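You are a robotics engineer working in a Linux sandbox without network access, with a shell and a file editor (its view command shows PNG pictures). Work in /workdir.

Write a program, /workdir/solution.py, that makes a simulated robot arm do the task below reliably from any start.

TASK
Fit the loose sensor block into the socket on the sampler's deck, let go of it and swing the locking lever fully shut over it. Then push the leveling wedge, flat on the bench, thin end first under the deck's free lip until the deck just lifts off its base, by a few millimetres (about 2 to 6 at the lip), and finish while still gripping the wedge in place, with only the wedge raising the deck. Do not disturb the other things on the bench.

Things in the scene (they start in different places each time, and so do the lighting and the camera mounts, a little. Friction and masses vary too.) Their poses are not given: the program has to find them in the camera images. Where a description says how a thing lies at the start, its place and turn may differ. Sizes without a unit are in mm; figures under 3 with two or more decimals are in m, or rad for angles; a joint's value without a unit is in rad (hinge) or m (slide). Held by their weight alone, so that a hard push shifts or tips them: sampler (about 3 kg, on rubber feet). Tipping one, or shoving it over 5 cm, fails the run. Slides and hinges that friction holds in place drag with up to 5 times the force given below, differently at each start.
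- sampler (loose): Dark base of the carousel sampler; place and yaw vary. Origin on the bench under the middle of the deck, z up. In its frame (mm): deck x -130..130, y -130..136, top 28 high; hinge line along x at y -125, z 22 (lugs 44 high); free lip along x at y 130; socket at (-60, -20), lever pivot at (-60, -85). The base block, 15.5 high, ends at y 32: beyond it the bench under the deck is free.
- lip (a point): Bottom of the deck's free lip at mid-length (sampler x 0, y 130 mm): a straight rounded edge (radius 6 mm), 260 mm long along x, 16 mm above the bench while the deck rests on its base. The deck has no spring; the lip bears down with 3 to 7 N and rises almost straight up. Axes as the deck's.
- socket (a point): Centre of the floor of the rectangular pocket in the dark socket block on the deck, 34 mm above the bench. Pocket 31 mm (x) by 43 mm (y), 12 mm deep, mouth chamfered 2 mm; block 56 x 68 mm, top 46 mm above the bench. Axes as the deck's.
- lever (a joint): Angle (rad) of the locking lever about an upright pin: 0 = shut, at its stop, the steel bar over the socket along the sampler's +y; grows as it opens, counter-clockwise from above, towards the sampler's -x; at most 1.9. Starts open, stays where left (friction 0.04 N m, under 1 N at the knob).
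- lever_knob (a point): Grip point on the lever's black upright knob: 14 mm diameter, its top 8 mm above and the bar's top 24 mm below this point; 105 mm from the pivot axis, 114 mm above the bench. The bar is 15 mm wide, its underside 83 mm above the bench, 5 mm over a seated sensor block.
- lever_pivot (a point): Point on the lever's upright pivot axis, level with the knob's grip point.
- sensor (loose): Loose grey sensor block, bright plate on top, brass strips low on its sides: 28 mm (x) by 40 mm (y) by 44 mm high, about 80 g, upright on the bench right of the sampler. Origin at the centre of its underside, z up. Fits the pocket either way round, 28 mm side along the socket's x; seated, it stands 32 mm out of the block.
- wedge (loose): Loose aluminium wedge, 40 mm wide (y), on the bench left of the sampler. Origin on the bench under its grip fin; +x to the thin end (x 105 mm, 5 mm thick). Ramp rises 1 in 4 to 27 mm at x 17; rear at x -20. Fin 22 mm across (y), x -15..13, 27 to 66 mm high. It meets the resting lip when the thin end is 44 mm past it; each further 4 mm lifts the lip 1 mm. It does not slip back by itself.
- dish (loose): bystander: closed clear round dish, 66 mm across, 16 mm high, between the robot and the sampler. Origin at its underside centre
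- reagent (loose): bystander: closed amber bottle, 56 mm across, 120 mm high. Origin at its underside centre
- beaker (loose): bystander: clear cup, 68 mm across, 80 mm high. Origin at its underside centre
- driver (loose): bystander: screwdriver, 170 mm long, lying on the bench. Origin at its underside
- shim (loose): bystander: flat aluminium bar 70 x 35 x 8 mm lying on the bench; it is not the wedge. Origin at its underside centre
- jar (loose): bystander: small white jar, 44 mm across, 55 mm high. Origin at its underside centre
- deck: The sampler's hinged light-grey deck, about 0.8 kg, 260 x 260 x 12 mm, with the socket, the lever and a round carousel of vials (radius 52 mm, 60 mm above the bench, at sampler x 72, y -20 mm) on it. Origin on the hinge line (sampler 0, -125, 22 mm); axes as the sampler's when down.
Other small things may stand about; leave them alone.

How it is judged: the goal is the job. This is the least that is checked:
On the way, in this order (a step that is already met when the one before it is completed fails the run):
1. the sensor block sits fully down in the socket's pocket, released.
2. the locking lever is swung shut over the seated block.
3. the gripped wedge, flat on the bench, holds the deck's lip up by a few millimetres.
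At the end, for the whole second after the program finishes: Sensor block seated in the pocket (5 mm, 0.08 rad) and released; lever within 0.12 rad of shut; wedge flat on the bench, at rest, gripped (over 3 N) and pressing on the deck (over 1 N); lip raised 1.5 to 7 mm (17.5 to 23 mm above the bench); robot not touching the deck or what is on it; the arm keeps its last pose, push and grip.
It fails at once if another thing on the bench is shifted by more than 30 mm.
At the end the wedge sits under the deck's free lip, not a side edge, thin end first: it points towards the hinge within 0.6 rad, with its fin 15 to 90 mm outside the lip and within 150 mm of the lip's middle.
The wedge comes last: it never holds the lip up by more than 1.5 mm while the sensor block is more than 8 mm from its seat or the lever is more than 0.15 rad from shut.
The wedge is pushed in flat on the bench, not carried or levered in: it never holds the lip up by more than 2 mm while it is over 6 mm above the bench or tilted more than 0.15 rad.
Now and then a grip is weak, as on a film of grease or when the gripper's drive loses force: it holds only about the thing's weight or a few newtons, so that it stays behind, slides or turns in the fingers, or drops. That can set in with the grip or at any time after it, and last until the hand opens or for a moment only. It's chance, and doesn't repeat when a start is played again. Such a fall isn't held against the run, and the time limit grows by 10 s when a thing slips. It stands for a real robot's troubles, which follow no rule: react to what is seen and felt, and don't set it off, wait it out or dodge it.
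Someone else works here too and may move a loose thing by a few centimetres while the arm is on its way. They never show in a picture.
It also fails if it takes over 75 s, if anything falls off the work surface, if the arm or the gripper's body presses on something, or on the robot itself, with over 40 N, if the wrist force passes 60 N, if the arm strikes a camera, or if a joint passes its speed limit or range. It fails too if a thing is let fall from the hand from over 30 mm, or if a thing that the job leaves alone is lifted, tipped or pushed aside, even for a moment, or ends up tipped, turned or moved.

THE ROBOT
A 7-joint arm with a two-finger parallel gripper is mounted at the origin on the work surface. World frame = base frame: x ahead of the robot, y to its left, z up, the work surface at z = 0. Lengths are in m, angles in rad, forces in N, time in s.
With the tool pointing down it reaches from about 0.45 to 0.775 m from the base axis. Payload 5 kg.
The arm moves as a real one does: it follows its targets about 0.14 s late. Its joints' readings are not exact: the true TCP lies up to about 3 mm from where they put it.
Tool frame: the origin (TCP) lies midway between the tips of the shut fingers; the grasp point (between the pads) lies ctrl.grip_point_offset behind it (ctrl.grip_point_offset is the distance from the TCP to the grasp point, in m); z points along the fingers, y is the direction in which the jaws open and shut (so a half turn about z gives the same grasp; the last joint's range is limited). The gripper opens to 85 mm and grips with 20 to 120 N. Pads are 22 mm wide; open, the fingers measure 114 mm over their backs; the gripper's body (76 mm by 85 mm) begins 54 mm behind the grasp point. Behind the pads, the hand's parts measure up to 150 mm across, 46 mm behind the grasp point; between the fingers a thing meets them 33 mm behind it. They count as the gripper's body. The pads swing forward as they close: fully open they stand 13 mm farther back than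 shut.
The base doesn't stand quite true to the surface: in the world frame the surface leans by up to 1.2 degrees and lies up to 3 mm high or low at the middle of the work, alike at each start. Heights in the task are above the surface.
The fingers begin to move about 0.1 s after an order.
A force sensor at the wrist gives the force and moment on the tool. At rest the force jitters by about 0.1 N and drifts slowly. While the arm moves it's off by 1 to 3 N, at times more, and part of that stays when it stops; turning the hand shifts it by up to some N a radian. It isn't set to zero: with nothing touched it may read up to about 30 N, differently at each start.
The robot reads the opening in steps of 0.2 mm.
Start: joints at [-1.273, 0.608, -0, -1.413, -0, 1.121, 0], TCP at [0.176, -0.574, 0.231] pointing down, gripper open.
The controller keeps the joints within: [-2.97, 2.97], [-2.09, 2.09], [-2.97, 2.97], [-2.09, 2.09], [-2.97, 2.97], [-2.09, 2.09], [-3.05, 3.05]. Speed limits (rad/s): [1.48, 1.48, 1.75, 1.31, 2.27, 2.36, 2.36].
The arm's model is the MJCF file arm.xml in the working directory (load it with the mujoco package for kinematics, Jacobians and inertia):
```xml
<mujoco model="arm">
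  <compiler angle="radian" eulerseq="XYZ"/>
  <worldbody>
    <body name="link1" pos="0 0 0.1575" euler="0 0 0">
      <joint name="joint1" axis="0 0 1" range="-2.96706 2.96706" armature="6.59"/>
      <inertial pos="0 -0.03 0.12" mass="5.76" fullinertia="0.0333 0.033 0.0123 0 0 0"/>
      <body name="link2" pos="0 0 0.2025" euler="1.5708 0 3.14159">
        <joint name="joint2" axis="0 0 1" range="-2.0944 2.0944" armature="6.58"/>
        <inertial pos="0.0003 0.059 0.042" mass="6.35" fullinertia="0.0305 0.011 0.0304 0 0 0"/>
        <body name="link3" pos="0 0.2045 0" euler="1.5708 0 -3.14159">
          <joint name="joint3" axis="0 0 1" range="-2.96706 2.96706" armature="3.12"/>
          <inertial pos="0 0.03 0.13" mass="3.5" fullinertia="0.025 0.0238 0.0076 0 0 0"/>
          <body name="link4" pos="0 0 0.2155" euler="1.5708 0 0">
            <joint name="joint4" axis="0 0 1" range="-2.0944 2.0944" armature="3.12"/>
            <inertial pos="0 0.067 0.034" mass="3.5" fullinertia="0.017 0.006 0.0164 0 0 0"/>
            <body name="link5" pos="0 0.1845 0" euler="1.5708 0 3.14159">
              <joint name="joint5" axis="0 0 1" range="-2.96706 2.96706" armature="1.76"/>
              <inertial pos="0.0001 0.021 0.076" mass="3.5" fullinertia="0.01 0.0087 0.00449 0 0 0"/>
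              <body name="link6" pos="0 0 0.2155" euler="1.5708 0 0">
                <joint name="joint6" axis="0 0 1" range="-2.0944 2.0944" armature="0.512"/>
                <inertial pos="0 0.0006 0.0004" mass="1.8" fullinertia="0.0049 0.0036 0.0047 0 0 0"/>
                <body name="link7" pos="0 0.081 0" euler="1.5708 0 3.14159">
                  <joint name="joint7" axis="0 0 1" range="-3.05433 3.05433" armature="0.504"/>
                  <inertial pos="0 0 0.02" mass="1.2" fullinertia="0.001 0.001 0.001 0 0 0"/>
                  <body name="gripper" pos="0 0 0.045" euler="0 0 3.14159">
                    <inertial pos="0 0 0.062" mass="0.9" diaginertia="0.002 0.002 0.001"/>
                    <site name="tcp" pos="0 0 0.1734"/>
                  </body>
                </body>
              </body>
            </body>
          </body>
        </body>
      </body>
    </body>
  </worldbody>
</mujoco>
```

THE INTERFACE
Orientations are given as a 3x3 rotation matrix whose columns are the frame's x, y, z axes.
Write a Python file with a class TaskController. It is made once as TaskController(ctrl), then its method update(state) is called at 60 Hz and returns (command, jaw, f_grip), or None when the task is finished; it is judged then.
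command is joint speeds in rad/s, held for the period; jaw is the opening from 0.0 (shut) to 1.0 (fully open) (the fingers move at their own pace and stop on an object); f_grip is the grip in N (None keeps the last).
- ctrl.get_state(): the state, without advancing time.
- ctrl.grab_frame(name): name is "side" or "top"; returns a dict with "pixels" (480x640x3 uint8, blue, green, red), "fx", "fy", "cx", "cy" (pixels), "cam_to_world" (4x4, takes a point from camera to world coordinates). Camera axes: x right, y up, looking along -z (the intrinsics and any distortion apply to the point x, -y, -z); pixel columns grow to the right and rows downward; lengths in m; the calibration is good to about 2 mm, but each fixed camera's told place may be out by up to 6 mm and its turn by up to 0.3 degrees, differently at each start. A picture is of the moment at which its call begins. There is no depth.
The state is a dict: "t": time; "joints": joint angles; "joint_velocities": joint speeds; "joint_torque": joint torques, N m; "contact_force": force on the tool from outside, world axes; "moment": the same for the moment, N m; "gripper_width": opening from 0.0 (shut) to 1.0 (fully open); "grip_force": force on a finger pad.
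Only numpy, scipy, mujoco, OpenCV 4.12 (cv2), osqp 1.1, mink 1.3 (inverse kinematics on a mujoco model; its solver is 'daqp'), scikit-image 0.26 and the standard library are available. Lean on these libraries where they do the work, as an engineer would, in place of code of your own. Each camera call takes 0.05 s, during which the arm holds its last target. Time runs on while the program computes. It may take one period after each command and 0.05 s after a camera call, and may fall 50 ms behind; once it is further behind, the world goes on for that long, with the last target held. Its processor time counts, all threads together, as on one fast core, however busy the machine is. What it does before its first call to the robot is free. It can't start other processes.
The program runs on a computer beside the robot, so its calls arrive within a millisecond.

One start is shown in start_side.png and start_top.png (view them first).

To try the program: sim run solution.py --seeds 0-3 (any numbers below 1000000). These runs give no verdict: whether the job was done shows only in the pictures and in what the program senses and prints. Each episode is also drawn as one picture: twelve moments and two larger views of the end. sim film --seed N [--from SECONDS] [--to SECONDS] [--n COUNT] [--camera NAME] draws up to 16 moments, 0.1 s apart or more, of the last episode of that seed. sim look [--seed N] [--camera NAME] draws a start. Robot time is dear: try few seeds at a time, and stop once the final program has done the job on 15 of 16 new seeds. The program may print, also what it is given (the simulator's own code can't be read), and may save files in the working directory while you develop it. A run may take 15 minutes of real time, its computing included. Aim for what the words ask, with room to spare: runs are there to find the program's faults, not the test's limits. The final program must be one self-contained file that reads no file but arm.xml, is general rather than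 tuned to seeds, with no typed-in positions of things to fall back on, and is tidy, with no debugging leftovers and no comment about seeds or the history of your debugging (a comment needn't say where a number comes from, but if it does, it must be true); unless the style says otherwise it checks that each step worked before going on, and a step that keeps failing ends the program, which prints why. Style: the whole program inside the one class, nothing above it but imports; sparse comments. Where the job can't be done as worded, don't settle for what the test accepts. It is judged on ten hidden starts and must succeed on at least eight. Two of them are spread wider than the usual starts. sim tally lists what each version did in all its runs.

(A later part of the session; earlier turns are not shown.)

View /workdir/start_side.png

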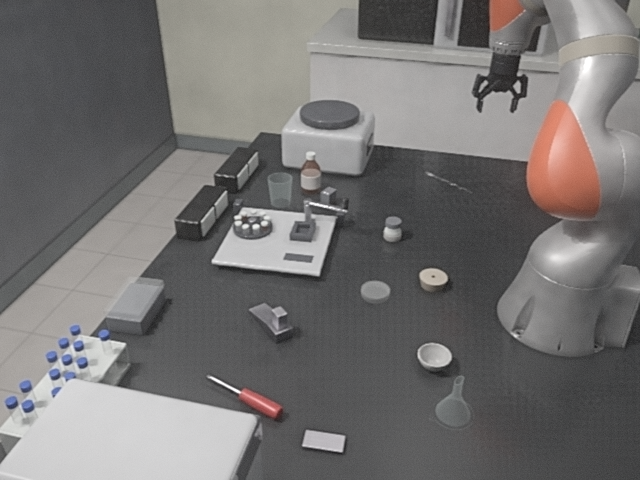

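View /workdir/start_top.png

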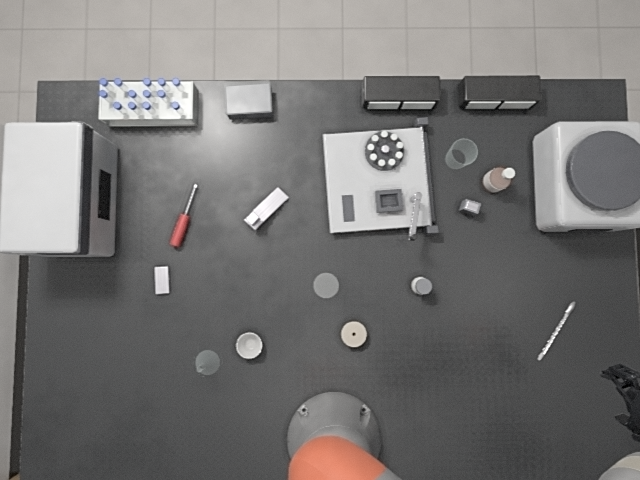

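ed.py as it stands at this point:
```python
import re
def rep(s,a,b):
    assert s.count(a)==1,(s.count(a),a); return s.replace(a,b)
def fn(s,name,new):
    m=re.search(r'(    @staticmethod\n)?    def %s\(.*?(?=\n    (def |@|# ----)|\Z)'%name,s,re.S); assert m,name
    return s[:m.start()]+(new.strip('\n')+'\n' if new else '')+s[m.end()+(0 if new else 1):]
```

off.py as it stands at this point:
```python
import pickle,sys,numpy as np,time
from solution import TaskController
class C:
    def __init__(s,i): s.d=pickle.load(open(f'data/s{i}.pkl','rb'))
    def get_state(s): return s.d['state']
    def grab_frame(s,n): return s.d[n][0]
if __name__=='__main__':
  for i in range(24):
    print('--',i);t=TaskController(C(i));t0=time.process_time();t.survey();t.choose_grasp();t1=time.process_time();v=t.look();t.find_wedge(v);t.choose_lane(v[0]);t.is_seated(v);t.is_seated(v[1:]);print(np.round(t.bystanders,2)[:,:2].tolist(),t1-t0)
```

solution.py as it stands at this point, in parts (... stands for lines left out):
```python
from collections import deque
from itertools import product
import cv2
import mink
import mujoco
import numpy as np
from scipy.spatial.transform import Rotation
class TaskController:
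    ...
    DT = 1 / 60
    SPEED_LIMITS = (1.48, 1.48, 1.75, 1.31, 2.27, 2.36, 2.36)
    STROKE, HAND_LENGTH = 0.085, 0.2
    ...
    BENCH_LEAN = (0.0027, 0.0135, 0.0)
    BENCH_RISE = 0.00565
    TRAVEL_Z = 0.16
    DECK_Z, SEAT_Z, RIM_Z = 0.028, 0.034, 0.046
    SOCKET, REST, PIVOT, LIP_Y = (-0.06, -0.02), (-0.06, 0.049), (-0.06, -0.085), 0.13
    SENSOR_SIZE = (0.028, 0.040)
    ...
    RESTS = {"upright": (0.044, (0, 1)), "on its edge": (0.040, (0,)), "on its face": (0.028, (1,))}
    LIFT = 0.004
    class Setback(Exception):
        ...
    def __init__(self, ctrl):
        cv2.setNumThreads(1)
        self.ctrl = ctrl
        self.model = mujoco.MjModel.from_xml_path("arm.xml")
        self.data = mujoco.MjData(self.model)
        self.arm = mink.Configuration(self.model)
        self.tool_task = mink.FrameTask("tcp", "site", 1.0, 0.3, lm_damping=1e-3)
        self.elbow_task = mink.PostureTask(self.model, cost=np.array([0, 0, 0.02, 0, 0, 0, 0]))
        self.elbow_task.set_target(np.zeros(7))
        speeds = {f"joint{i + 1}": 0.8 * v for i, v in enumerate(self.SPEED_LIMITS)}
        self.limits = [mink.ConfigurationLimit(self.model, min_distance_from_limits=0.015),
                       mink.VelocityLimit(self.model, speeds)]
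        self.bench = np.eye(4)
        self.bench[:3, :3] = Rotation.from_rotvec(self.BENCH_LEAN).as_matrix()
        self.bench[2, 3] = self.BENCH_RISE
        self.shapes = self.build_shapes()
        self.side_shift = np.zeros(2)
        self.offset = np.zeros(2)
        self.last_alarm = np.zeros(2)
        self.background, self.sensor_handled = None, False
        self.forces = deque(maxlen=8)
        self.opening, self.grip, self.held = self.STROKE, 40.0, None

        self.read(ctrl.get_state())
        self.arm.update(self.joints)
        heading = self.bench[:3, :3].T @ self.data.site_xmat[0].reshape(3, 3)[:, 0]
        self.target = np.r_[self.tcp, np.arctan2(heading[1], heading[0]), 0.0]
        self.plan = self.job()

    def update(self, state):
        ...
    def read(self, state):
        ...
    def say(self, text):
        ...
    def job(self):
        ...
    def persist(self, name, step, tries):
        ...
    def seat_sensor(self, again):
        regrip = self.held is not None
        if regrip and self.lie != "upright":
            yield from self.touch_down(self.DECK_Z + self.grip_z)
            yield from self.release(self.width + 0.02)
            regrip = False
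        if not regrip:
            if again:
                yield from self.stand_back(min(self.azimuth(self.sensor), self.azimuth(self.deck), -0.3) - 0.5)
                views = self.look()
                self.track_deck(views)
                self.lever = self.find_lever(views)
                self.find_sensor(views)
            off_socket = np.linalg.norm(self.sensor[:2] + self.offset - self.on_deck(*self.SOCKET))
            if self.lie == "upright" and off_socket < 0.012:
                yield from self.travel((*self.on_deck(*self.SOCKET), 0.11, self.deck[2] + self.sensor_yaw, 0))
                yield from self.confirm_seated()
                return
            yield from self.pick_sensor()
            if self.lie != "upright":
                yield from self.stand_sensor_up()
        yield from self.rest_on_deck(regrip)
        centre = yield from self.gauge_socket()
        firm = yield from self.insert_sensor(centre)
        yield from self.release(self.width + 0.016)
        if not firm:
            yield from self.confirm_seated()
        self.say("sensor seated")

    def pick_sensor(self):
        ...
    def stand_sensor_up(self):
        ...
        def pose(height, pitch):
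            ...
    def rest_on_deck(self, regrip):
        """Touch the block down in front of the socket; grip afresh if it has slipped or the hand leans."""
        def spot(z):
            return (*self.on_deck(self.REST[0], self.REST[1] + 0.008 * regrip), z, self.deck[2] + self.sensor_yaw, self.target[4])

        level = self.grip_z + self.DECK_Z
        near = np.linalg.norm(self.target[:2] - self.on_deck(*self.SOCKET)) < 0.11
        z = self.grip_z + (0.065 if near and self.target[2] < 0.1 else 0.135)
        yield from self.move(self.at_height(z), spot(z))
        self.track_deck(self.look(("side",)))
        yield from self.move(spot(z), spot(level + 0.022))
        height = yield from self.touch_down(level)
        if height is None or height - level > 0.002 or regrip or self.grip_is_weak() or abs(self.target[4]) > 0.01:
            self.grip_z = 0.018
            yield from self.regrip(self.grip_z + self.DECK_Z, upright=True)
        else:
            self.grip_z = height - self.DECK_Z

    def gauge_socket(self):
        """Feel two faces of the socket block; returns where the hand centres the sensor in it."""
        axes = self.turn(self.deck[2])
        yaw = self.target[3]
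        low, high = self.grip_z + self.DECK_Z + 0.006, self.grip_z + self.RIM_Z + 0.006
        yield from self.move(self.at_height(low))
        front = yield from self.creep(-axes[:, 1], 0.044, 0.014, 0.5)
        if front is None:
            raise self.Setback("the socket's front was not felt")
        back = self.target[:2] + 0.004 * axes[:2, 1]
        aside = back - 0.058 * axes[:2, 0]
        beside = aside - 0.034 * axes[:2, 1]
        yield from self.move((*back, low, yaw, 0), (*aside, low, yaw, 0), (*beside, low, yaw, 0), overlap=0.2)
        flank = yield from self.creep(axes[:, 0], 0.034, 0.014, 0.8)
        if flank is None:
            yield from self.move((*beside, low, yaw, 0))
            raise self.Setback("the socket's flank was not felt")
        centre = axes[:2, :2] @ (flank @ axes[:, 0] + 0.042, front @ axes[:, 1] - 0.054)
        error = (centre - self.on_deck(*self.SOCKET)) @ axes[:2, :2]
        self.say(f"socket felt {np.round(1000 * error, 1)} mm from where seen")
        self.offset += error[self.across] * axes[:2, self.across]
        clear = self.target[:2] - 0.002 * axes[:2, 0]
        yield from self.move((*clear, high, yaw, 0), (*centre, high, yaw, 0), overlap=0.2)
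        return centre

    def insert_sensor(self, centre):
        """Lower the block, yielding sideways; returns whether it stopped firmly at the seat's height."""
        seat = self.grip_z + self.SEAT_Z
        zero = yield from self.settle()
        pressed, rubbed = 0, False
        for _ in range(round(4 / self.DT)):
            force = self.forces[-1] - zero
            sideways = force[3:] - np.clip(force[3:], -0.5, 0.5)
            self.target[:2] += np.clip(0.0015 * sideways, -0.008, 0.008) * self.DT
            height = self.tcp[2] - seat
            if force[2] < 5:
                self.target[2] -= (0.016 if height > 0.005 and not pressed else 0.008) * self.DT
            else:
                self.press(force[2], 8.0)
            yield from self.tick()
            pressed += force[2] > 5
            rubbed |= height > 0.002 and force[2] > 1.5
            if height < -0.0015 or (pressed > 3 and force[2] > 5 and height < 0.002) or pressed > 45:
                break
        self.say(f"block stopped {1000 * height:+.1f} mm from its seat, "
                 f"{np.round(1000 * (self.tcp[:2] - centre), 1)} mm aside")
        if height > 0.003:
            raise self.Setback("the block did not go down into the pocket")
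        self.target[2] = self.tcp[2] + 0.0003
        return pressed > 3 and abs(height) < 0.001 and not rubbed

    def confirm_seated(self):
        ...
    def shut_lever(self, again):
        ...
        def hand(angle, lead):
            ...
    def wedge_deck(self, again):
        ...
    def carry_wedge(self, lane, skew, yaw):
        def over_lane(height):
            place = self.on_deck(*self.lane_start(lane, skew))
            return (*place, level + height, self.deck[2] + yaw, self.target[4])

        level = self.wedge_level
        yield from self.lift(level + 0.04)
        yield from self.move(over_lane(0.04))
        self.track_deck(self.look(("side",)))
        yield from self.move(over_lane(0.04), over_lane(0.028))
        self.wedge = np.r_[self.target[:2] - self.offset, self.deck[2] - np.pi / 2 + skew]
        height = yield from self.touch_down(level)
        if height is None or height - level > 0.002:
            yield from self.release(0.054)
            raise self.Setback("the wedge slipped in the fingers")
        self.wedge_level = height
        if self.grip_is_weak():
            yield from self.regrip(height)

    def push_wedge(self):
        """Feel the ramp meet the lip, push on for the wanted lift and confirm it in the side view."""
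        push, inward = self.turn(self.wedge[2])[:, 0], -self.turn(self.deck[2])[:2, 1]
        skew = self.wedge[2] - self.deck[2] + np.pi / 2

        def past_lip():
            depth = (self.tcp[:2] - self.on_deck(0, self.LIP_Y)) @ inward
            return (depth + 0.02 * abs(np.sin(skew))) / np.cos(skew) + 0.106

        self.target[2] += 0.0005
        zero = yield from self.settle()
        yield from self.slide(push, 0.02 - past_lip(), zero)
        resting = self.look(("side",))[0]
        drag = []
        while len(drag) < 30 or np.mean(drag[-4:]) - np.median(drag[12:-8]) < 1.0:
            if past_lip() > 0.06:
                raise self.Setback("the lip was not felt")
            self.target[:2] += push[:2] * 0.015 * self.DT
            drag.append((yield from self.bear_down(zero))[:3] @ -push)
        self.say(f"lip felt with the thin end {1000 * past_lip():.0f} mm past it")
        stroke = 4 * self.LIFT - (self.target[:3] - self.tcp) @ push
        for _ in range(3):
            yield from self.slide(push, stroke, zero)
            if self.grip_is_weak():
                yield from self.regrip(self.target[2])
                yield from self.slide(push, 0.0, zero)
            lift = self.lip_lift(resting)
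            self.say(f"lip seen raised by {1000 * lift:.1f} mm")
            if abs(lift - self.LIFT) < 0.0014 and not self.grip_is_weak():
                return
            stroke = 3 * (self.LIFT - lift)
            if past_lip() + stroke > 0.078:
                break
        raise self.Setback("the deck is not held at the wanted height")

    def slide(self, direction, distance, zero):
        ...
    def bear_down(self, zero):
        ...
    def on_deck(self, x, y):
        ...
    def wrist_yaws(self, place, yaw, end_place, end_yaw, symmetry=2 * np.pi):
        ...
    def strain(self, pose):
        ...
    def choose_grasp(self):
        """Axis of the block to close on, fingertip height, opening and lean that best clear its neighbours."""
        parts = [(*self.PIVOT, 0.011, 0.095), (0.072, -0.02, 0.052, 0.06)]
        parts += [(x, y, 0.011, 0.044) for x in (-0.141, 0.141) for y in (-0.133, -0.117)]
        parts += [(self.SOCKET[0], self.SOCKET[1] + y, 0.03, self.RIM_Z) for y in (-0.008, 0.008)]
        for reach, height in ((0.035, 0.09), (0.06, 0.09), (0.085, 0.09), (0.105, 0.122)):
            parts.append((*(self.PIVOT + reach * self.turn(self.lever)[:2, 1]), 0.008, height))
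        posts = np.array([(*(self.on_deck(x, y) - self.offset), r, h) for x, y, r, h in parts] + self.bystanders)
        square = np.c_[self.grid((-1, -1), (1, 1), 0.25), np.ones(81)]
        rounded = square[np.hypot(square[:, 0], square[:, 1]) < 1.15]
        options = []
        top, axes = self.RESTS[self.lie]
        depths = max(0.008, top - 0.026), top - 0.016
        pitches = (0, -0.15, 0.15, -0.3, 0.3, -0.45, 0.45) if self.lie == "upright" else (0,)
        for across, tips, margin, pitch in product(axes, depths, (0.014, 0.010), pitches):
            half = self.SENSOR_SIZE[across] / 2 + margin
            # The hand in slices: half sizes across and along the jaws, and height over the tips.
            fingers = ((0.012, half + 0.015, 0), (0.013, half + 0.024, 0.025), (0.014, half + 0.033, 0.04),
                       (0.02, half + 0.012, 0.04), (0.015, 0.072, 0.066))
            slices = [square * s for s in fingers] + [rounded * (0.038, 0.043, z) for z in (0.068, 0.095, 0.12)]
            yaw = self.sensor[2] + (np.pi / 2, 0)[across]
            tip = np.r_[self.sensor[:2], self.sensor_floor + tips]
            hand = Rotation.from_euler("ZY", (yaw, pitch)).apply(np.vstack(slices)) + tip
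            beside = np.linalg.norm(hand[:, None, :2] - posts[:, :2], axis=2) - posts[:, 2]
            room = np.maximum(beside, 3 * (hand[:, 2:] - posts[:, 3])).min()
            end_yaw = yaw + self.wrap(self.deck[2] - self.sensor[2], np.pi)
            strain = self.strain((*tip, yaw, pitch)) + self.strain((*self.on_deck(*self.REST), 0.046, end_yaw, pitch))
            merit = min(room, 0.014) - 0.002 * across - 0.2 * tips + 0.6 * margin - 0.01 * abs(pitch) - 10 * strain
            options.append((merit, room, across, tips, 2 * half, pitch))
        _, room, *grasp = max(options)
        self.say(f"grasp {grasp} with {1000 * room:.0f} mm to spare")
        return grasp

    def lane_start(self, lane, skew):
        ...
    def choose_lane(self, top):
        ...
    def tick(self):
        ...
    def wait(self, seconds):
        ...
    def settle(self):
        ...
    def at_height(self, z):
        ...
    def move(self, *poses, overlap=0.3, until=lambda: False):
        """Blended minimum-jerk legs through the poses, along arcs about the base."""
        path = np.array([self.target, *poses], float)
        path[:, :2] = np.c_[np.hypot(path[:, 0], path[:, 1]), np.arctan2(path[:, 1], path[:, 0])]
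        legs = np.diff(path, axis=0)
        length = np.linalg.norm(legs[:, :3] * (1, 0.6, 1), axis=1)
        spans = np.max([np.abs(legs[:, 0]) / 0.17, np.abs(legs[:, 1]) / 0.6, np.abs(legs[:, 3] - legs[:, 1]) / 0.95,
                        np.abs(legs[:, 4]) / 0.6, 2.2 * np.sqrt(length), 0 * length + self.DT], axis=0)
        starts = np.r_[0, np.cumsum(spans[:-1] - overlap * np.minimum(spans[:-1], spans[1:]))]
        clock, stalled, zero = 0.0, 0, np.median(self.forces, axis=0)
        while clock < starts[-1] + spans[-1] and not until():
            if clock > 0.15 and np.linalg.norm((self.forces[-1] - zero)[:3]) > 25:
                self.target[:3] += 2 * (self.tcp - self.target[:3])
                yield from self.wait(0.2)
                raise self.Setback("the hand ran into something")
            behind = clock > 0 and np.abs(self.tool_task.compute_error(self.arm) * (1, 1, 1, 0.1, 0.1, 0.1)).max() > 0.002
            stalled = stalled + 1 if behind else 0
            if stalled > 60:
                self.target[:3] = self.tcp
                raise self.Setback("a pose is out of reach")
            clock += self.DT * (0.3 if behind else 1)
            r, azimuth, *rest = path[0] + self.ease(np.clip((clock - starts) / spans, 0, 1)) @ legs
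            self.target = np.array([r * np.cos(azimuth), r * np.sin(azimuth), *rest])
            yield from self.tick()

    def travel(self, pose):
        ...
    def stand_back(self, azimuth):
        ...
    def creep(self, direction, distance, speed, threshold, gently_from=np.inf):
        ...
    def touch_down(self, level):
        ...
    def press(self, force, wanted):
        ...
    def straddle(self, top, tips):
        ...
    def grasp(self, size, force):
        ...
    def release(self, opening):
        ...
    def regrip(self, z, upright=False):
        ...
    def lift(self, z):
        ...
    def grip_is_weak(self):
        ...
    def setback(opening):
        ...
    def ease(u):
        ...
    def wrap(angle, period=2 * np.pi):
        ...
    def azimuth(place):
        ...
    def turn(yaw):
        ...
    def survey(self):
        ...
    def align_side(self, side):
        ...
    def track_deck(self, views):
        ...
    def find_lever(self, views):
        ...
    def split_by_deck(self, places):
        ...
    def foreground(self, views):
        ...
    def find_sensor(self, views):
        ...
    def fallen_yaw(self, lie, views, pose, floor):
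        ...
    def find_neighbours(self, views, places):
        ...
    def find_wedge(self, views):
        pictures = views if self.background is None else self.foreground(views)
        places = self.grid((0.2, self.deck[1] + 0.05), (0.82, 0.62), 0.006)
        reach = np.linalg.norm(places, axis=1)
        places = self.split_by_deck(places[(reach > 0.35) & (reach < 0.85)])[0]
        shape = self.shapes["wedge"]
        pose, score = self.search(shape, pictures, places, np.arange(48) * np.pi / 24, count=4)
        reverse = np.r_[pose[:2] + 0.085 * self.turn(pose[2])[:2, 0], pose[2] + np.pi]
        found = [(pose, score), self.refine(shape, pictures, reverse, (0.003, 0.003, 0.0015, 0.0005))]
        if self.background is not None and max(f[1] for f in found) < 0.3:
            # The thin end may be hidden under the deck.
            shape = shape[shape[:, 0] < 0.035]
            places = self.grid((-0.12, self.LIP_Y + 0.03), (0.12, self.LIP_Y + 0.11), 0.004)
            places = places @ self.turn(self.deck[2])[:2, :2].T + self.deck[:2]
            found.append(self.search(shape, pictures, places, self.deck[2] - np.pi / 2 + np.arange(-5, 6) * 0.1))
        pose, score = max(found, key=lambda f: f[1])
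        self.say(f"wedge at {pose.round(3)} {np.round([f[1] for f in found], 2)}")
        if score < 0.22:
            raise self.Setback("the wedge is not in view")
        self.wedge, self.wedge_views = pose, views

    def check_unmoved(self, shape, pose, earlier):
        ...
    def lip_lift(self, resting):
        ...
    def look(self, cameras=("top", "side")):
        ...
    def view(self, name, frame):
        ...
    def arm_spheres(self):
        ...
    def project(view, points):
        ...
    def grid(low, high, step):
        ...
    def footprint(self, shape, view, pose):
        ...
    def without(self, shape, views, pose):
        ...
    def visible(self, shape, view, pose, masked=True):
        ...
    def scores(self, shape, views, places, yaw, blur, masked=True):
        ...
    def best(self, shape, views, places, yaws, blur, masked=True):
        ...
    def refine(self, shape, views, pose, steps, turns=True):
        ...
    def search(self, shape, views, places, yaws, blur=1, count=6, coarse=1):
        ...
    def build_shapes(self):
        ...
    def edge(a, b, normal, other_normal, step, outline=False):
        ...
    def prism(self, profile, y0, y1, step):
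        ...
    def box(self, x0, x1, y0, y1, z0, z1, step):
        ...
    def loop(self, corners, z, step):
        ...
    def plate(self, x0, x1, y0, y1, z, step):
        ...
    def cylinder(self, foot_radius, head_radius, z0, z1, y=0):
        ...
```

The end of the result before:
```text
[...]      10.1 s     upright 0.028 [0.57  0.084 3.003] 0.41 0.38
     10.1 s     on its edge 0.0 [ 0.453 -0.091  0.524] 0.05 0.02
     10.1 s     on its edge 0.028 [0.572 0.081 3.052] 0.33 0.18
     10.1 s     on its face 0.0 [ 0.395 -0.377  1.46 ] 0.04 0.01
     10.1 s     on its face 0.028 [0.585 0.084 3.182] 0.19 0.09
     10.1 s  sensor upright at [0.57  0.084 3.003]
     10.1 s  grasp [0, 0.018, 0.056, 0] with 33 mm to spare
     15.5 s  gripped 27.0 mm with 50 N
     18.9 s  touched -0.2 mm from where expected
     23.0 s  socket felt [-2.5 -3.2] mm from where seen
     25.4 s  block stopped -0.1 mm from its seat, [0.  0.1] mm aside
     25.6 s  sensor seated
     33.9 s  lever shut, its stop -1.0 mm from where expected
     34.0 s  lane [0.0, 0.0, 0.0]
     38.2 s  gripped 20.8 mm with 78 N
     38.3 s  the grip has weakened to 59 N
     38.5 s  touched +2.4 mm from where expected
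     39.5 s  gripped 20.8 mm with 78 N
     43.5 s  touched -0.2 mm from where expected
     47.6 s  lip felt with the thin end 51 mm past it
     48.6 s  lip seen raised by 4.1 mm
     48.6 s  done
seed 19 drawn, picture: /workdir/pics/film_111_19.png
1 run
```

```bash
cd /workdir; cat > e10.py <<'E'
from ed import *
import re
s=open('solution.py').read()
s=rep(s,"""        self.tool_task = mink.FrameTask("tcp", "site", 1.0, 0.3, lm_damping=1e-3)
""","""        # Position counts most, so that at the edge of its reach the hand tilts a little.
        self.tool_task = mink.FrameTask("tcp", "site", 1.0, 0.05, lm_damping=1e-3)
""")
s=rep(s,"cost=np.array([0, 0, 0.02, 0, 0, 0, 0])","cost=np.array([0, 0, 0.05, 0, 0, 0, 0])")
s=rep(s,"""            behind = clock > 0 and np.abs(self.tool_task.compute_error(self.arm) * (1, 1, 1, 0.1, 0.1, 0.1)).max() > 0.002
""","""            behind = clock > 0 and any(abs(self.tool_task.compute_error(self.arm)) > (*[0.004] * 3, 0.12, 0.12, 0.04))
""")
s=rep(s,"beside = aside - 0.034 * axes[:2, 1]","beside = aside - 0.029 * axes[:2, 1]")
s=rep(s,"""        resting = self.look(("side",))[0]
""","""        if self.grip_is_weak():
            yield from self.regrip(self.wedge_level)
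            yield from self.slide(push, 0.0, zero)
        resting = self.look(("side",))[0]
""")
for pat in [r'        self\.say\(f"lever score.*\n', r'            self\.say\(f"   \{lie\}.*\n', r'        self\.say\(f"brass.*\n', r'        self\.say\(f"unmoved.*\n',
            r'        self\.say\(f"lane .*\n', r'        self\.say\("no touch".*\n', r'        self\.say\(f"gripped .*\n', r'        self\.say\(f"block stopped.*\n.*\n',r'        self\.say\(f"socket felt.*\n']:
    s,n=re.subn(pat,'',s); assert n==1,pat
s=rep(s,"""        self.say(f"grasp {grasp} with {1000 * room:.0f} mm to spare")
""","""        if room < 0.006:
            self.say(f"the block is hemmed in: {1000 * room:.0f} mm to spare")
""")
s=rep(s,"""f"deck {self.deck.round(3)}, lever {self.lever:.2f}, side shift {self.side_shift.round(1)}\"""","""f"sampler at {self.deck.round(3)}, lever at {self.lever:.2f} rad\"""")
s=rep(s,""" {np.round([f[1] for f in found], 2)}")
        if score < 0.22:
            raise self.Setback("the wedge is not in view")
""","""")
""")
s=rep(s,"""        self.say(f"wedge at""","""        if score < 0.22:
            raise self.Setback("the wedge is not in view")
        self.say(f"wedge at""")
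s=rep(s,"""        if height is None or height - level > 0.002 or regrip or self.grip_is_weak() or abs(self.target[4]) > 0.01:
""","""        slipped = height is None or height - level > 0.002 or self.grip_is_weak()
        if slipped:
            self.say("the grip on the block has slipped or weakened")
        if slipped or regrip or abs(self.target[4]) > 0.01:
""")
s=rep(s,"firm = yield from self.insert_sensor(centre)","firm = yield from self.insert_sensor()")
s=rep(s,"centre = yield from self.gauge_socket()","yield from self.gauge_socket()")
s=rep(s,"def insert_sensor(self, centre)","def insert_sensor(self)")
s=rep(s,"        return centre\n","")
s=rep(s,"; returns where the hand centres the sensor in it.",", then bring the sensor over the pocket's middle.")
open('solution.py','w').write(s)
E
python e10.py; cat > t6.py <<'E'
import numpy as np
from off import C
from solution import TaskController
c=C(0);t=TaskController(c)
def run(g):
    n=0;vm=0;em=np.zeros(6);dv=0;last=np.zeros(7)
    for v in g:
        t.read(dict(c.d['state'],joints=t.arm.q));n+=1;vm=max(vm,(abs(v)/t.SPEED_LIMITS).max());em=np.maximum(em,abs(t.tool_task.compute_error(t.arm)));dv=max(dv,abs(v-last).max());last=v
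    print(round(n/60,2),round(vm,2),round(dv,2),em.round(4),t.tool_task.compute_error(t.arm).round(4),t.arm.q.round(2))
for p in [(.5,-.3,.16,-1.5,0),(.37,-.15,.08,0,0),(.36,-.14,.08,-1.5,0),(.55,0,.05,-1.5,0),(.3,.27,.03,0,0),(.74,.25,.16,-1.7,0),(.77,.25,.03,-1.7,0),(.5,0,.03,0,0)]:
    try: run(t.move(p));run(t.wait(.3))
    except t.Setback as e: print(e)
E
python t6.py; sed -n 1,420p solution.py
```

```text
1.48 0.63 0.81 [0.0001 0.0001 0.     0.0001 0.0001 0.0001] [-0. -0.  0. -0.  0.  0.] [-0.54  0.67 -0.   -1.51 -0.01  0.97  0.97]
0.3 0.0 0.0 [0. 0. 0. 0. 0. 0.] [ 0.  0. -0.  0.  0.  0.] [-0.54  0.67  0.   -1.51 -0.01  0.97  0.97]
1.42 0.75 0.42 [0.0003 0.0001 0.     0.0132 0.0328 0.    ] [-0.0003 -0.0001  0.     -0.0132  0.0328 -0.    ] [-0.38  0.53 -0.   -2.08 -0.    0.58 -0.38]
0.3 0.0 0.0 [0.0003 0.0001 0.     0.0132 0.0328 0.    ] [-0.0003 -0.0001  0.     -0.0132  0.0328 -0.    ] [-0.38  0.53 -0.   -2.08 -0.    0.58 -0.38]
1.6 0.75 0.06 [0.0004 0.0006 0.0001 0.0703 0.0532 0.    ] [-0.0003  0.0006  0.0001  0.0703  0.0331  0.    ] [-0.37  0.53 -0.   -2.08 -0.    0.63  1.13]
0.3 0.0 0.0 [0.0003 0.0006 0.0001 0.0703 0.0331 0.    ] [-0.0003  0.0006  0.0001  0.0703  0.0331 -0.    ] [-0.37  0.53 -0.   -2.08 -0.    0.63  1.13]
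1.17 0.6 0.8 [0.0003 0.0006 0.0001 0.0703 0.0331 0.0001] [-0. -0.  0. -0.  0.  0.] [-0.    0.79 -0.   -1.66  0.    0.71  1.5 ]
0.3 0.0 0.0 [0. 0. 0. 0. 0. 0.] [ 0. -0. -0.  0.  0.  0.] [-0.    0.79  0.   -1.66  0.    0.71  1.5 ]
1.5 0.61 0.34 [0.0002 0.0002 0.     0.018  0.0204 0.    ] [-0.0002  0.0002 -0.      0.018   0.0204  0.    ] [ 0.72  0.64 -0.   -2.08  0.02  0.46  0.7 ]
0.3 0.0 0.0 [0.0002 0.0002 0.     0.018  0.0204 0.    ] [-0.0002  0.0002 -0.      0.018   0.0204  0.    ] [ 0.72  0.64 -0.   -2.08  0.02  0.46  0.7 ]
2.23 0.8 0.61 [0.0002 0.0005 0.     0.0625 0.0211 0.0003] [-0. -0. -0. -0.  0.  0.] [ 0.32  1.2  -0.   -0.52  0.01  1.44  2.02]
0.3 0.0 0.0 [0. 0. 0. 0. 0. 0.] [-0. -0. -0.  0.  0.  0.] [ 0.32  1.2   0.   -0.52  0.01  1.44  2.02]
0.82 0.56 0.07 [0. 0. 0. 0. 0. 0.] [-0. -0.  0. -0.  0.  0.] [ 0.31  1.5  -0.   -0.24  0.01  1.42  2.01]
0.3 0.0 0.0 [0. 0. 0. 0. 0. 0.] [ 0.  0. -0.  0.  0.  0.] [ 0.31  1.5  -0.   -0.24  0.01  1.42  2.01]
2.13 0.8 0.61 [0.0006 0.0007 0.     0.0819 0.0843 0.0006] [-0.  0.  0.  0.  0.  0.] [-0.    0.76  0.   -1.81  0.    0.58 -0.01]
0.3 0.0 0.0 [0. 0. 0. 0. 0. 0.] [-0. -0. -0.  0.  0.  0.] [-0.    0.76  0.   -1.81  0.    0.58 -0.01]
from collections import deque
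from itertools import product

import cv2
import mink
import mujoco
import numpy as np
from scipy.spatial.transform import Rotation


class TaskController:
    """Seats the sensor block, shuts the lever and wedges up the deck.

    Everything is planned in the bench frame. Things have poses (x, y, yaw); the hand has
    (x, y, z, yaw, pitch), with its jaws across the yaw direction. Motions are generators
    that yield one joint speed command per period.
    """

    DT = 1 / 60
    SPEED_LIMITS = (1.48, 1.48, 1.75, 1.31, 2.27, 2.36, 2.36)
    STROKE, HAND_LENGTH = 0.085, 0.2
    # The bench's lean and height in the base frame, measured by touching it.
    BENCH_LEAN = (0.0027, 0.0135, 0.0)
    BENCH_RISE = 0.00565
    TRAVEL_Z = 0.16
    DECK_Z, SEAT_Z, RIM_Z = 0.028, 0.034, 0.046
    SOCKET, REST, PIVOT, LIP_Y = (-0.06, -0.02), (-0.06, 0.049), (-0.06, -0.085), 0.13
    SENSOR_SIZE = (0.028, 0.040)
    # Ways the block can rest: its height then, and the axes of its shape that the jaws may close on.
    RESTS = {"upright": (0.044, (0, 1)), "on its edge": (0.040, (0,)), "on its face": (0.028, (1,))}
    LIFT = 0.004

    class Setback(Exception):
        """A step did not work and may be tried again."""

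    def __init__(self, ctrl):
        cv2.setNumThreads(1)
        self.ctrl = ctrl
        self.model = mujoco.MjModel.from_xml_path("arm.xml")
        self.data = mujoco.MjData(self.model)
        self.arm = mink.Configuration(self.model)
        # Position counts most, so that at the edge of its reach the hand tilts a little.
        self.tool_task = mink.FrameTask("tcp", "site", 1.0, 0.05, lm_damping=1e-3)
        self.elbow_task = mink.PostureTask(self.model, cost=np.array([0, 0, 0.05, 0, 0, 0, 0]))
        self.elbow_task.set_target(np.zeros(7))
        speeds = {f"joint{i + 1}": 0.8 * v for i, v in enumerate(self.SPEED_LIMITS)}
        self.limits = [mink.ConfigurationLimit(self.model, min_distance_from_limits=0.015),
                       mink.VelocityLimit(self.model, speeds)]
        self.bench = np.eye(4)
        self.bench[:3, :3] = Rotation.from_rotvec(self.BENCH_LEAN).as_matrix()
        self.bench[2, 3] = self.BENCH_RISE
        self.shapes = self.build_shapes()
        self.side_shift = np.zeros(2)
        self.offset = np.zeros(2)
        self.last_alarm = np.zeros(2)
        self.background, self.sensor_handled = None, False
        self.forces = deque(maxlen=8)
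        self.opening, self.grip, self.held = self.STROKE, 40.0, None

        self.read(ctrl.get_state())
        self.arm.update(self.joints)
        heading = self.bench[:3, :3].T @ self.data.site_xmat[0].reshape(3, 3)[:, 0]
        self.target = np.r_[self.tcp, np.arctan2(heading[1], heading[0]), 0.0]
        self.plan = self.job()

    def update(self, state):
        self.read(state)
        try:
            command = next(self.plan)
        except StopIteration:
            return None
        except self.Setback as why:
            self.say(f"giving up: {why}")
            return None
        return command, self.opening / self.STROKE, self.grip

    def read(self, state):
        self.time, self.joints = state["t"], np.array(state["joints"])
        self.width, self.pad_force = state["gripper_width"] * self.STROKE, state["grip_force"]
        force, moment = (np.array(state[key]) @ self.bench[:3, :3] for key in ("contact_force", "moment"))
        # The moment tells of sideways forces at the fingertips with less noise than the force does.
        self.forces.append(np.r_[force, np.cross((0, 0, 1), moment)[:2] / self.HAND_LENGTH])
        self.data.qpos[:] = self.joints
        mujoco.mj_kinematics(self.model, self.data)
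        self.tcp = (self.data.site_xpos[0] - self.bench[:3, 3]) @ self.bench[:3, :3]

    def say(self, text):
        print(f"{self.time:5.1f} s  {text}")

    # ---- The job

    def job(self):
        self.survey()
        yield from self.persist("seating the sensor", self.seat_sensor, 5)
        yield from self.persist("shutting the lever", self.shut_lever, 3)
        yield from self.persist("wedging the deck", self.wedge_deck, 5)
        self.say("done")

    def persist(self, name, step, tries):
        for attempt in range(tries):
            try:
                yield from step(attempt > 0)
                return
            except self.Setback as why:
                self.say(f"{name}: {why}")
        raise self.Setback(f"{name} failed {tries} times")

    def seat_sensor(self, again):
        regrip = self.held is not None
        if regrip and self.lie != "upright":
            yield from self.touch_down(self.DECK_Z + self.grip_z)
            yield from self.release(self.width + 0.02)
            regrip = False
        if not regrip:
            if again:
                yield from self.stand_back(min(self.azimuth(self.sensor), self.azimuth(self.deck), -0.3) - 0.5)
                views = self.look()
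                self.track_deck(views)
                self.lever = self.find_lever(views)
                self.find_sensor(views)
            off_socket = np.linalg.norm(self.sensor[:2] + self.offset - self.on_deck(*self.SOCKET))
            if self.lie == "upright" and off_socket < 0.012:
                yield from self.travel((*self.on_deck(*self.SOCKET), 0.11, self.deck[2] + self.sensor_yaw, 0))
                yield from self.confirm_seated()
                return
            yield from self.pick_sensor()
            if self.lie != "upright":
                yield from self.stand_sensor_up()
        yield from self.rest_on_deck(regrip)
        yield from self.gauge_socket()
        firm = yield from self.insert_sensor()
        yield from self.release(self.width + 0.016)
        if not firm:
            yield from self.confirm_seated()
        self.say("sensor seated")

    def pick_sensor(self):
        self.across, tips, self.opening, pitch = self.choose_grasp()
        quarter = (np.pi / 2, 0)[self.across]
        heading = self.sensor[2] + quarter
        end_heading = self.deck[2] + (quarter if self.lie == "upright" else np.pi / 2)
        place = self.sensor[:2] + self.offset
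        yaw, end_yaw = self.wrist_yaws(place, heading, self.on_deck(*self.SOCKET), end_heading, np.pi)
        self.sensor_yaw, self.facing = end_yaw - self.deck[2], np.cos(yaw - heading)
        top = self.sensor_floor + self.RESTS[self.lie][0]
        yield from self.travel((*place, top + 0.03, yaw, pitch * self.facing))
        self.check_unmoved(self.sensor_shape, self.sensor, self.sensor_views)
        self.sensor_handled = True
        yield from self.straddle(top, self.sensor_floor + tips)
        yield from self.grasp(self.SENSOR_SIZE[self.across], 50.0)
        self.grip_z = self.target[2] - self.sensor_floor
        yield from self.lift(self.grip_z + 0.135)

    def stand_sensor_up(self):
        """Lay a fallen block on the deck's free part, take it aslant and turn it on to its foot."""
        def pose(height, pitch):
            return (*self.on_deck(-0.03, 0.075), self.DECK_Z + height, self.deck[2] + self.sensor_yaw, pitch)

        size, middle, lean = self.held, self.RESTS[self.lie][0] / 2, self.facing * np.pi / 4
        yield from self.move(pose(self.target[2] - self.DECK_Z, 0), pose(self.grip_z + 0.015, 0))
        yield from self.touch_down(self.DECK_Z + self.grip_z)
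        yield from self.release(size + 0.012)
        yield from self.move(pose(middle, 0), pose(middle, lean))
        yield from self.grasp(size, self.grip)
        yield from self.move(pose(0.042, lean), pose(0.042, -lean))
        self.lie = "upright"
        yield from self.touch_down(self.DECK_Z + 0.022)
        self.grip_z = 0.018
        yield from self.regrip(self.DECK_Z + self.grip_z, upright=True)
        if self.across == 1:
            self.sensor_yaw -= np.copysign(np.pi / 2, self.sensor_yaw)

    def rest_on_deck(self, regrip):
        """Touch the block down in front of the socket; grip afresh if it has slipped or the hand leans."""
        def spot(z):
            return (*self.on_deck(self.REST[0], self.REST[1] + 0.008 * regrip), z, self.deck[2] + self.sensor_yaw, self.target[4])

        level = self.grip_z + self.DECK_Z
        near = np.linalg.norm(self.target[:2] - self.on_deck(*self.SOCKET)) < 0.11
        z = self.grip_z + (0.065 if near and self.target[2] < 0.1 else 0.135)
        yield from self.move(self.at_height(z), spot(z))
        self.track_deck(self.look(("side",)))
        yield from self.move(spot(z), spot(level + 0.022))
        height = yield from self.touch_down(level)
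        slipped = height is None or height - level > 0.002 or self.grip_is_weak()
        if slipped:
            self.say("the grip on the block has slipped or weakened")
        if slipped or regrip or abs(self.target[4]) > 0.01:
            self.grip_z = 0.018
            yield from self.regrip(self.grip_z + self.DECK_Z, upright=True)
        else:
            self.grip_z = height - self.DECK_Z

    def gauge_socket(self):
        """Feel two faces of the socket block, then bring the sensor over the pocket's middle."""
        axes = self.turn(self.deck[2])
        yaw = self.target[3]
        low, high = self.grip_z + self.DECK_Z + 0.006, self.grip_z + self.RIM_Z + 0.006
        yield from self.move(self.at_height(low))
        front = yield from self.creep(-axes[:, 1], 0.044, 0.014, 0.5)
        if front is None:
            raise self.Setback("the socket's front was not felt")
        back = self.target[:2] + 0.004 * axes[:2, 1]
        aside = back - 0.058 * axes[:2, 0]
        beside = aside - 0.029 * axes[:2, 1]
        yield from self.move((*back, low, yaw, 0), (*aside, low, yaw, 0), (*beside, low, yaw, 0), overlap=0.2)
        flank = yield from self.creep(axes[:, 0], 0.034, 0.014, 0.8)
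        if flank is None:
            yield from self.move((*beside, low, yaw, 0))
            raise self.Setback("the socket's flank was not felt")
        centre = axes[:2, :2] @ (flank @ axes[:, 0] + 0.042, front @ axes[:, 1] - 0.054)
        error = (centre - self.on_deck(*self.SOCKET)) @ axes[:2, :2]
        self.offset += error[self.across] * axes[:2, self.across]
        clear = self.target[:2] - 0.002 * axes[:2, 0]
        yield from self.move((*clear, high, yaw, 0), (*centre, high, yaw, 0), overlap=0.2)

    def insert_sensor(self):
        """Lower the block, yielding sideways; returns whether it stopped firmly at the seat's height."""
        seat = self.grip_z + self.SEAT_Z
        zero = yield from self.settle()
        pressed, rubbed = 0, False
        for _ in range(round(4 / self.DT)):
            force = self.forces[-1] - zero
            sideways = force[3:] - np.clip(force[3:], -0.5, 0.5)
            self.target[:2] += np.clip(0.0015 * sideways, -0.008, 0.008) * self.DT
            height = self.tcp[2] - seat
            if force[2] < 5:
                self.target[2] -= (0.016 if height > 0.005 and not pressed else 0.008) * self.DT
            else:
                self.press(force[2], 8.0)
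            yield from self.tick()
            pressed += force[2] > 5
            rubbed |= height > 0.002 and force[2] > 1.5
            if height < -0.0015 or (pressed > 3 and force[2] > 5 and height < 0.002) or pressed > 45:
                break
        if height > 0.003:
            raise self.Setback("the block did not go down into the pocket")
        self.target[2] = self.tcp[2] + 0.0003
        return pressed > 3 and abs(height) < 0.001 and not rubbed

    def confirm_seated(self):
        """Feel the released block's top with shut jaws; take it again if it stands proud of its seat."""
        top, size = self.SEAT_Z + 0.044, self.SENSOR_SIZE[self.across]
        over = np.r_[self.on_deck(*self.SOCKET), top + 0.028, self.target[3:]]
        yield from self.move(self.at_height(over[2]), over)
        self.opening = 0.004
        yield from self.wait(0.3)
        yield from self.move(self.at_height(top + 0.019))
        height = yield from self.touch_down(top)
        if height is None:
            raise self.Setback("the block is not in the pocket")
        if height - top > 0.003:
            yield from self.move(self.at_height(height + 0.008))
            yield from self.release(size + 0.02)
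            yield from self.straddle(height, max(height - 0.024, self.RIM_Z + 0.008))
            yield from self.grasp(size, 50.0)
            self.grip_z = self.target[2] - height + 0.044
            raise self.Setback("the block stands proud of its seat")

    def shut_lever(self, again):
        """Straddle the knob and bar with open jaws and sweep the lever round to its stop."""
        gap, reach, tips = 0.05, 0.1, 0.084
        lead = gap / 2 - 0.0075

        def hand(angle, lead):
            arm = self.turn(self.deck[2] + angle)[:2, :2] @ (lead, reach)
            return np.r_[self.on_deck(*self.PIVOT) + arm, tips - self.setback(gap), yaw + angle, 0]

        yield from self.move(self.at_height(max(0.135, self.target[2])))
        if again:
            yield from self.stand_back(self.azimuth(self.deck) - 0.7)
            views = self.look()
            self.track_deck(views)
            self.lever = self.find_lever(views)
        self.opening = gap
        heading, yaw = self.deck[2] + np.pi / 2, 0.0
        yaw = self.wrist_yaws(hand(self.lever, 0), heading + self.lever, hand(0, 0), heading)[1]
        for _ in range(2):
            yield from self.move(np.r_[hand(self.lever, 0)[:2], 0.135, yaw + self.lever, 0])
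            if not self.track_deck(self.look(("side",))):
                break
            yaw += self.wrap(self.deck[2] + np.pi / 2 - yaw, np.pi)
        yield from self.straddle(0.122, tips)
        zero = yield from self.settle()
        near = max(self.lever + lead / reach, 0.14), 0.14
        steps = round((0.6 + 1.2 * (near[0] - near[1])) / self.DT)
        for u in np.arange(1, steps + 1) / steps:
            swept = self.ease(u) * (near[0] - near[1])
            self.target = hand(self.lever - max(0, swept - lead / reach), min(lead, swept * reach))
            yield from self.tick()
            if np.linalg.norm((self.forces[-1] - zero)[:2]) > 10:
                self.target[:3] = self.tcp
                raise self.Setback("the lever is blocked")
        push = self.turn(self.deck[2])[:, 0]
        stop = yield from self.creep(push, 0.028, 0.012, 4.5)
        away = self.target - np.r_[0.008 * push, 0, 0]
        yield from self.move(away, np.r_[away[:2], 0.135, away[3:]])
        if stop is None:
            raise self.Setback("the lever's stop was not felt")
        error = (stop - hand(0, lead)[:3]) @ push
        if error < -0.011:
            raise self.Setback(f"the lever stopped {-1000 * error:.0f} mm early")
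        self.say(f"lever shut, its stop {1000 * error:+.1f} mm from where expected")

    def wedge_deck(self, again):
        if self.held is not None:
            yield from self.touch_down(self.wedge_level)
            yield from self.release(0.054)
        if again:
            yield from self.stand_back(min(self.azimuth(self.deck), 0) - 0.3)
        views = self.look()
        self.track_deck(views)
        if again:
            self.find_wedge(views)
        inward = self.deck[2] - np.pi / 2
        axes = self.turn(self.deck[2])[:2, :2]
        tips = (self.wedge[:2] + [(0.105, -0.02), (0.105, 0.02)] @ self.turn(self.wedge[2])[:2, :2].T
                - self.deck[:2]) @ axes
        in_lane = (again and abs(self.wrap(self.wedge[2] - inward)) < 0.4 and np.abs(tips[:, 0]).max() < 0.128
                   and tips[:, 1].min() < self.LIP_Y + 0.035)
        lane, skew = (0, 0) if in_lane else self.choose_lane(views[0])
        place = self.wedge[:2] + self.offset - 0.001 * self.turn(self.wedge[2])[:2, 0]
        pitch = min((0, 0.15, -0.15, 0.3, -0.3), key=lambda p: self.strain((*place, 0.03, self.wedge[2], p))
                    + self.strain((*self.on_deck(lane, 0.17), 0.03, inward + skew, p)))
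        yaw, end_yaw = self.wrist_yaws(place, self.wedge[2], self.on_deck(lane, 0.2), inward + skew)
        self.opening = 0.054
        yield from self.travel((*place, 0.095, yaw, pitch * np.cos(yaw - self.wedge[2])))
        self.check_unmoved(self.shapes["wedge"], self.wedge, self.wedge_views)
        yield from self.straddle(0.066, 0.034 + 0.011 * abs(pitch))
        yield from self.grasp(0.022, 80.0)
        self.wedge_level = self.target[2]
        if not in_lane:
            # A thin end under the deck must be drawn out before the wedge is lifted.
            under = np.array([tips[:, 0].max() + 0.142, self.LIP_Y + 0.018 - tips[:, 1].min()])
            if under.min() > 0:
                out = (-axes[:, 0], axes[:, 1])[under.argmin()]
                yield from self.slide(out, under.min(), (yield from self.settle()))
            yield from self.carry_wedge(lane, skew, end_yaw - self.deck[2])
        yield from self.push_wedge()

    def carry_wedge(self, lane, skew, yaw):
        def over_lane(height):
            place = self.on_deck(*self.lane_start(lane, skew))
            return (*place, level + height, self.deck[2] + yaw, self.target[4])

        level = self.wedge_level
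        yield from self.lift(level + 0.04)
        yield from self.move(over_lane(0.04))
        self.track_deck(self.look(("side",)))
        yield from self.move(over_lane(0.04), over_lane(0.028))
        self.wedge = np.r_[self.target[:2] - self.offset, self.deck[2] - np.pi / 2 + skew]
        height = yield from self.touch_down(level)
        if height is None or height - level > 0.002:
            yield from self.release(0.054)
            raise self.Setback("the wedge slipped in the fingers")
        self.wedge_level = height
        if self.grip_is_weak():
            yield from self.regrip(height)

    def push_wedge(self):
        """Feel the ramp meet the lip, push on for the wanted lift and confirm it in the side view."""
        push, inward = self.turn(self.wedge[2])[:, 0], -self.turn(self.deck[2])[:2, 1]
        skew = self.wedge[2] - self.deck[2] + np.pi / 2

        def past_lip():
            depth = (self.tcp[:2] - self.on_deck(0, self.LIP_Y)) @ inward
            return (depth + 0.02 * abs(np.sin(skew))) / np.cos(skew) + 0.106

        self.target[2] += 0.0005
        zero = yield from self.settle()
        yield from self.slide(push, 0.02 - past_lip(), zero)
        if self.grip_is_weak():
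            yield from self.regrip(self.wedge_level)
            yield from self.slide(push, 0.0, zero)
        resting = self.look(("side",))[0]
        drag = []
        while len(drag) < 30 or np.mean(drag[-4:]) - np.median(drag[12:-8]) < 1.0:
            if past_lip() > 0.06:
                raise self.Setback("the lip was not felt")
            self.target[:2] += push[:2] * 0.015 * self.DT
            drag.append((yield from self.bear_down(zero))[:3] @ -push)
        self.say(f"lip felt with the thin end {1000 * past_lip():.0f} mm past it")
        stroke = 4 * self.LIFT - (self.target[:3] - self.tcp) @ push
        for _ in range(3):
            yield from self.slide(push, stroke, zero)
            if self.grip_is_weak():
                yield from self.regrip(self.target[2])
                yield from self.slide(push, 0.0, zero)
            lift = self.lip_lift(resting)
            self.say(f"lip seen raised by {1000 * lift:.1f} mm")
            if abs(lift - self.LIFT) < 0.0014 and not self.grip_is_weak():
                return
            stroke = 3 * (self.LIFT - lift)
            if past_lip() + stroke > 0.078:
                break
        raise self.Setback("the deck is not held at the wanted height")

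    def slide(self, direction, distance, zero):
        start = self.target[:2].copy()
        steps = round((0.3 + abs(distance) / 0.035) / self.DT)
        for i in range(1, steps + 15):
            self.target[:2] = start + direction[:2] * distance * self.ease(min(1, i / steps))
            yield from self.bear_down(zero)

    def bear_down(self, zero):
        """One period of keeping the wedge lightly pressed on the bench; returns the force on it."""
        self.press(self.forces[-1][2] - zero[2], 3.0)
        yield from self.tick()
        force = self.forces[-1] - zero
        if np.linalg.norm(force[:2]) > 16:
            self.target[:2] = self.tcp[:2]
            raise self.Setback("the wedge is blocked")
        return force

    # ---- Planning

    def on_deck(self, x, y):
        """Where the hand must go for a point of the sampler's frame."""
        return self.deck[:2] + self.turn(self.deck[2])[:2, :2] @ (x, y) + self.offset
```

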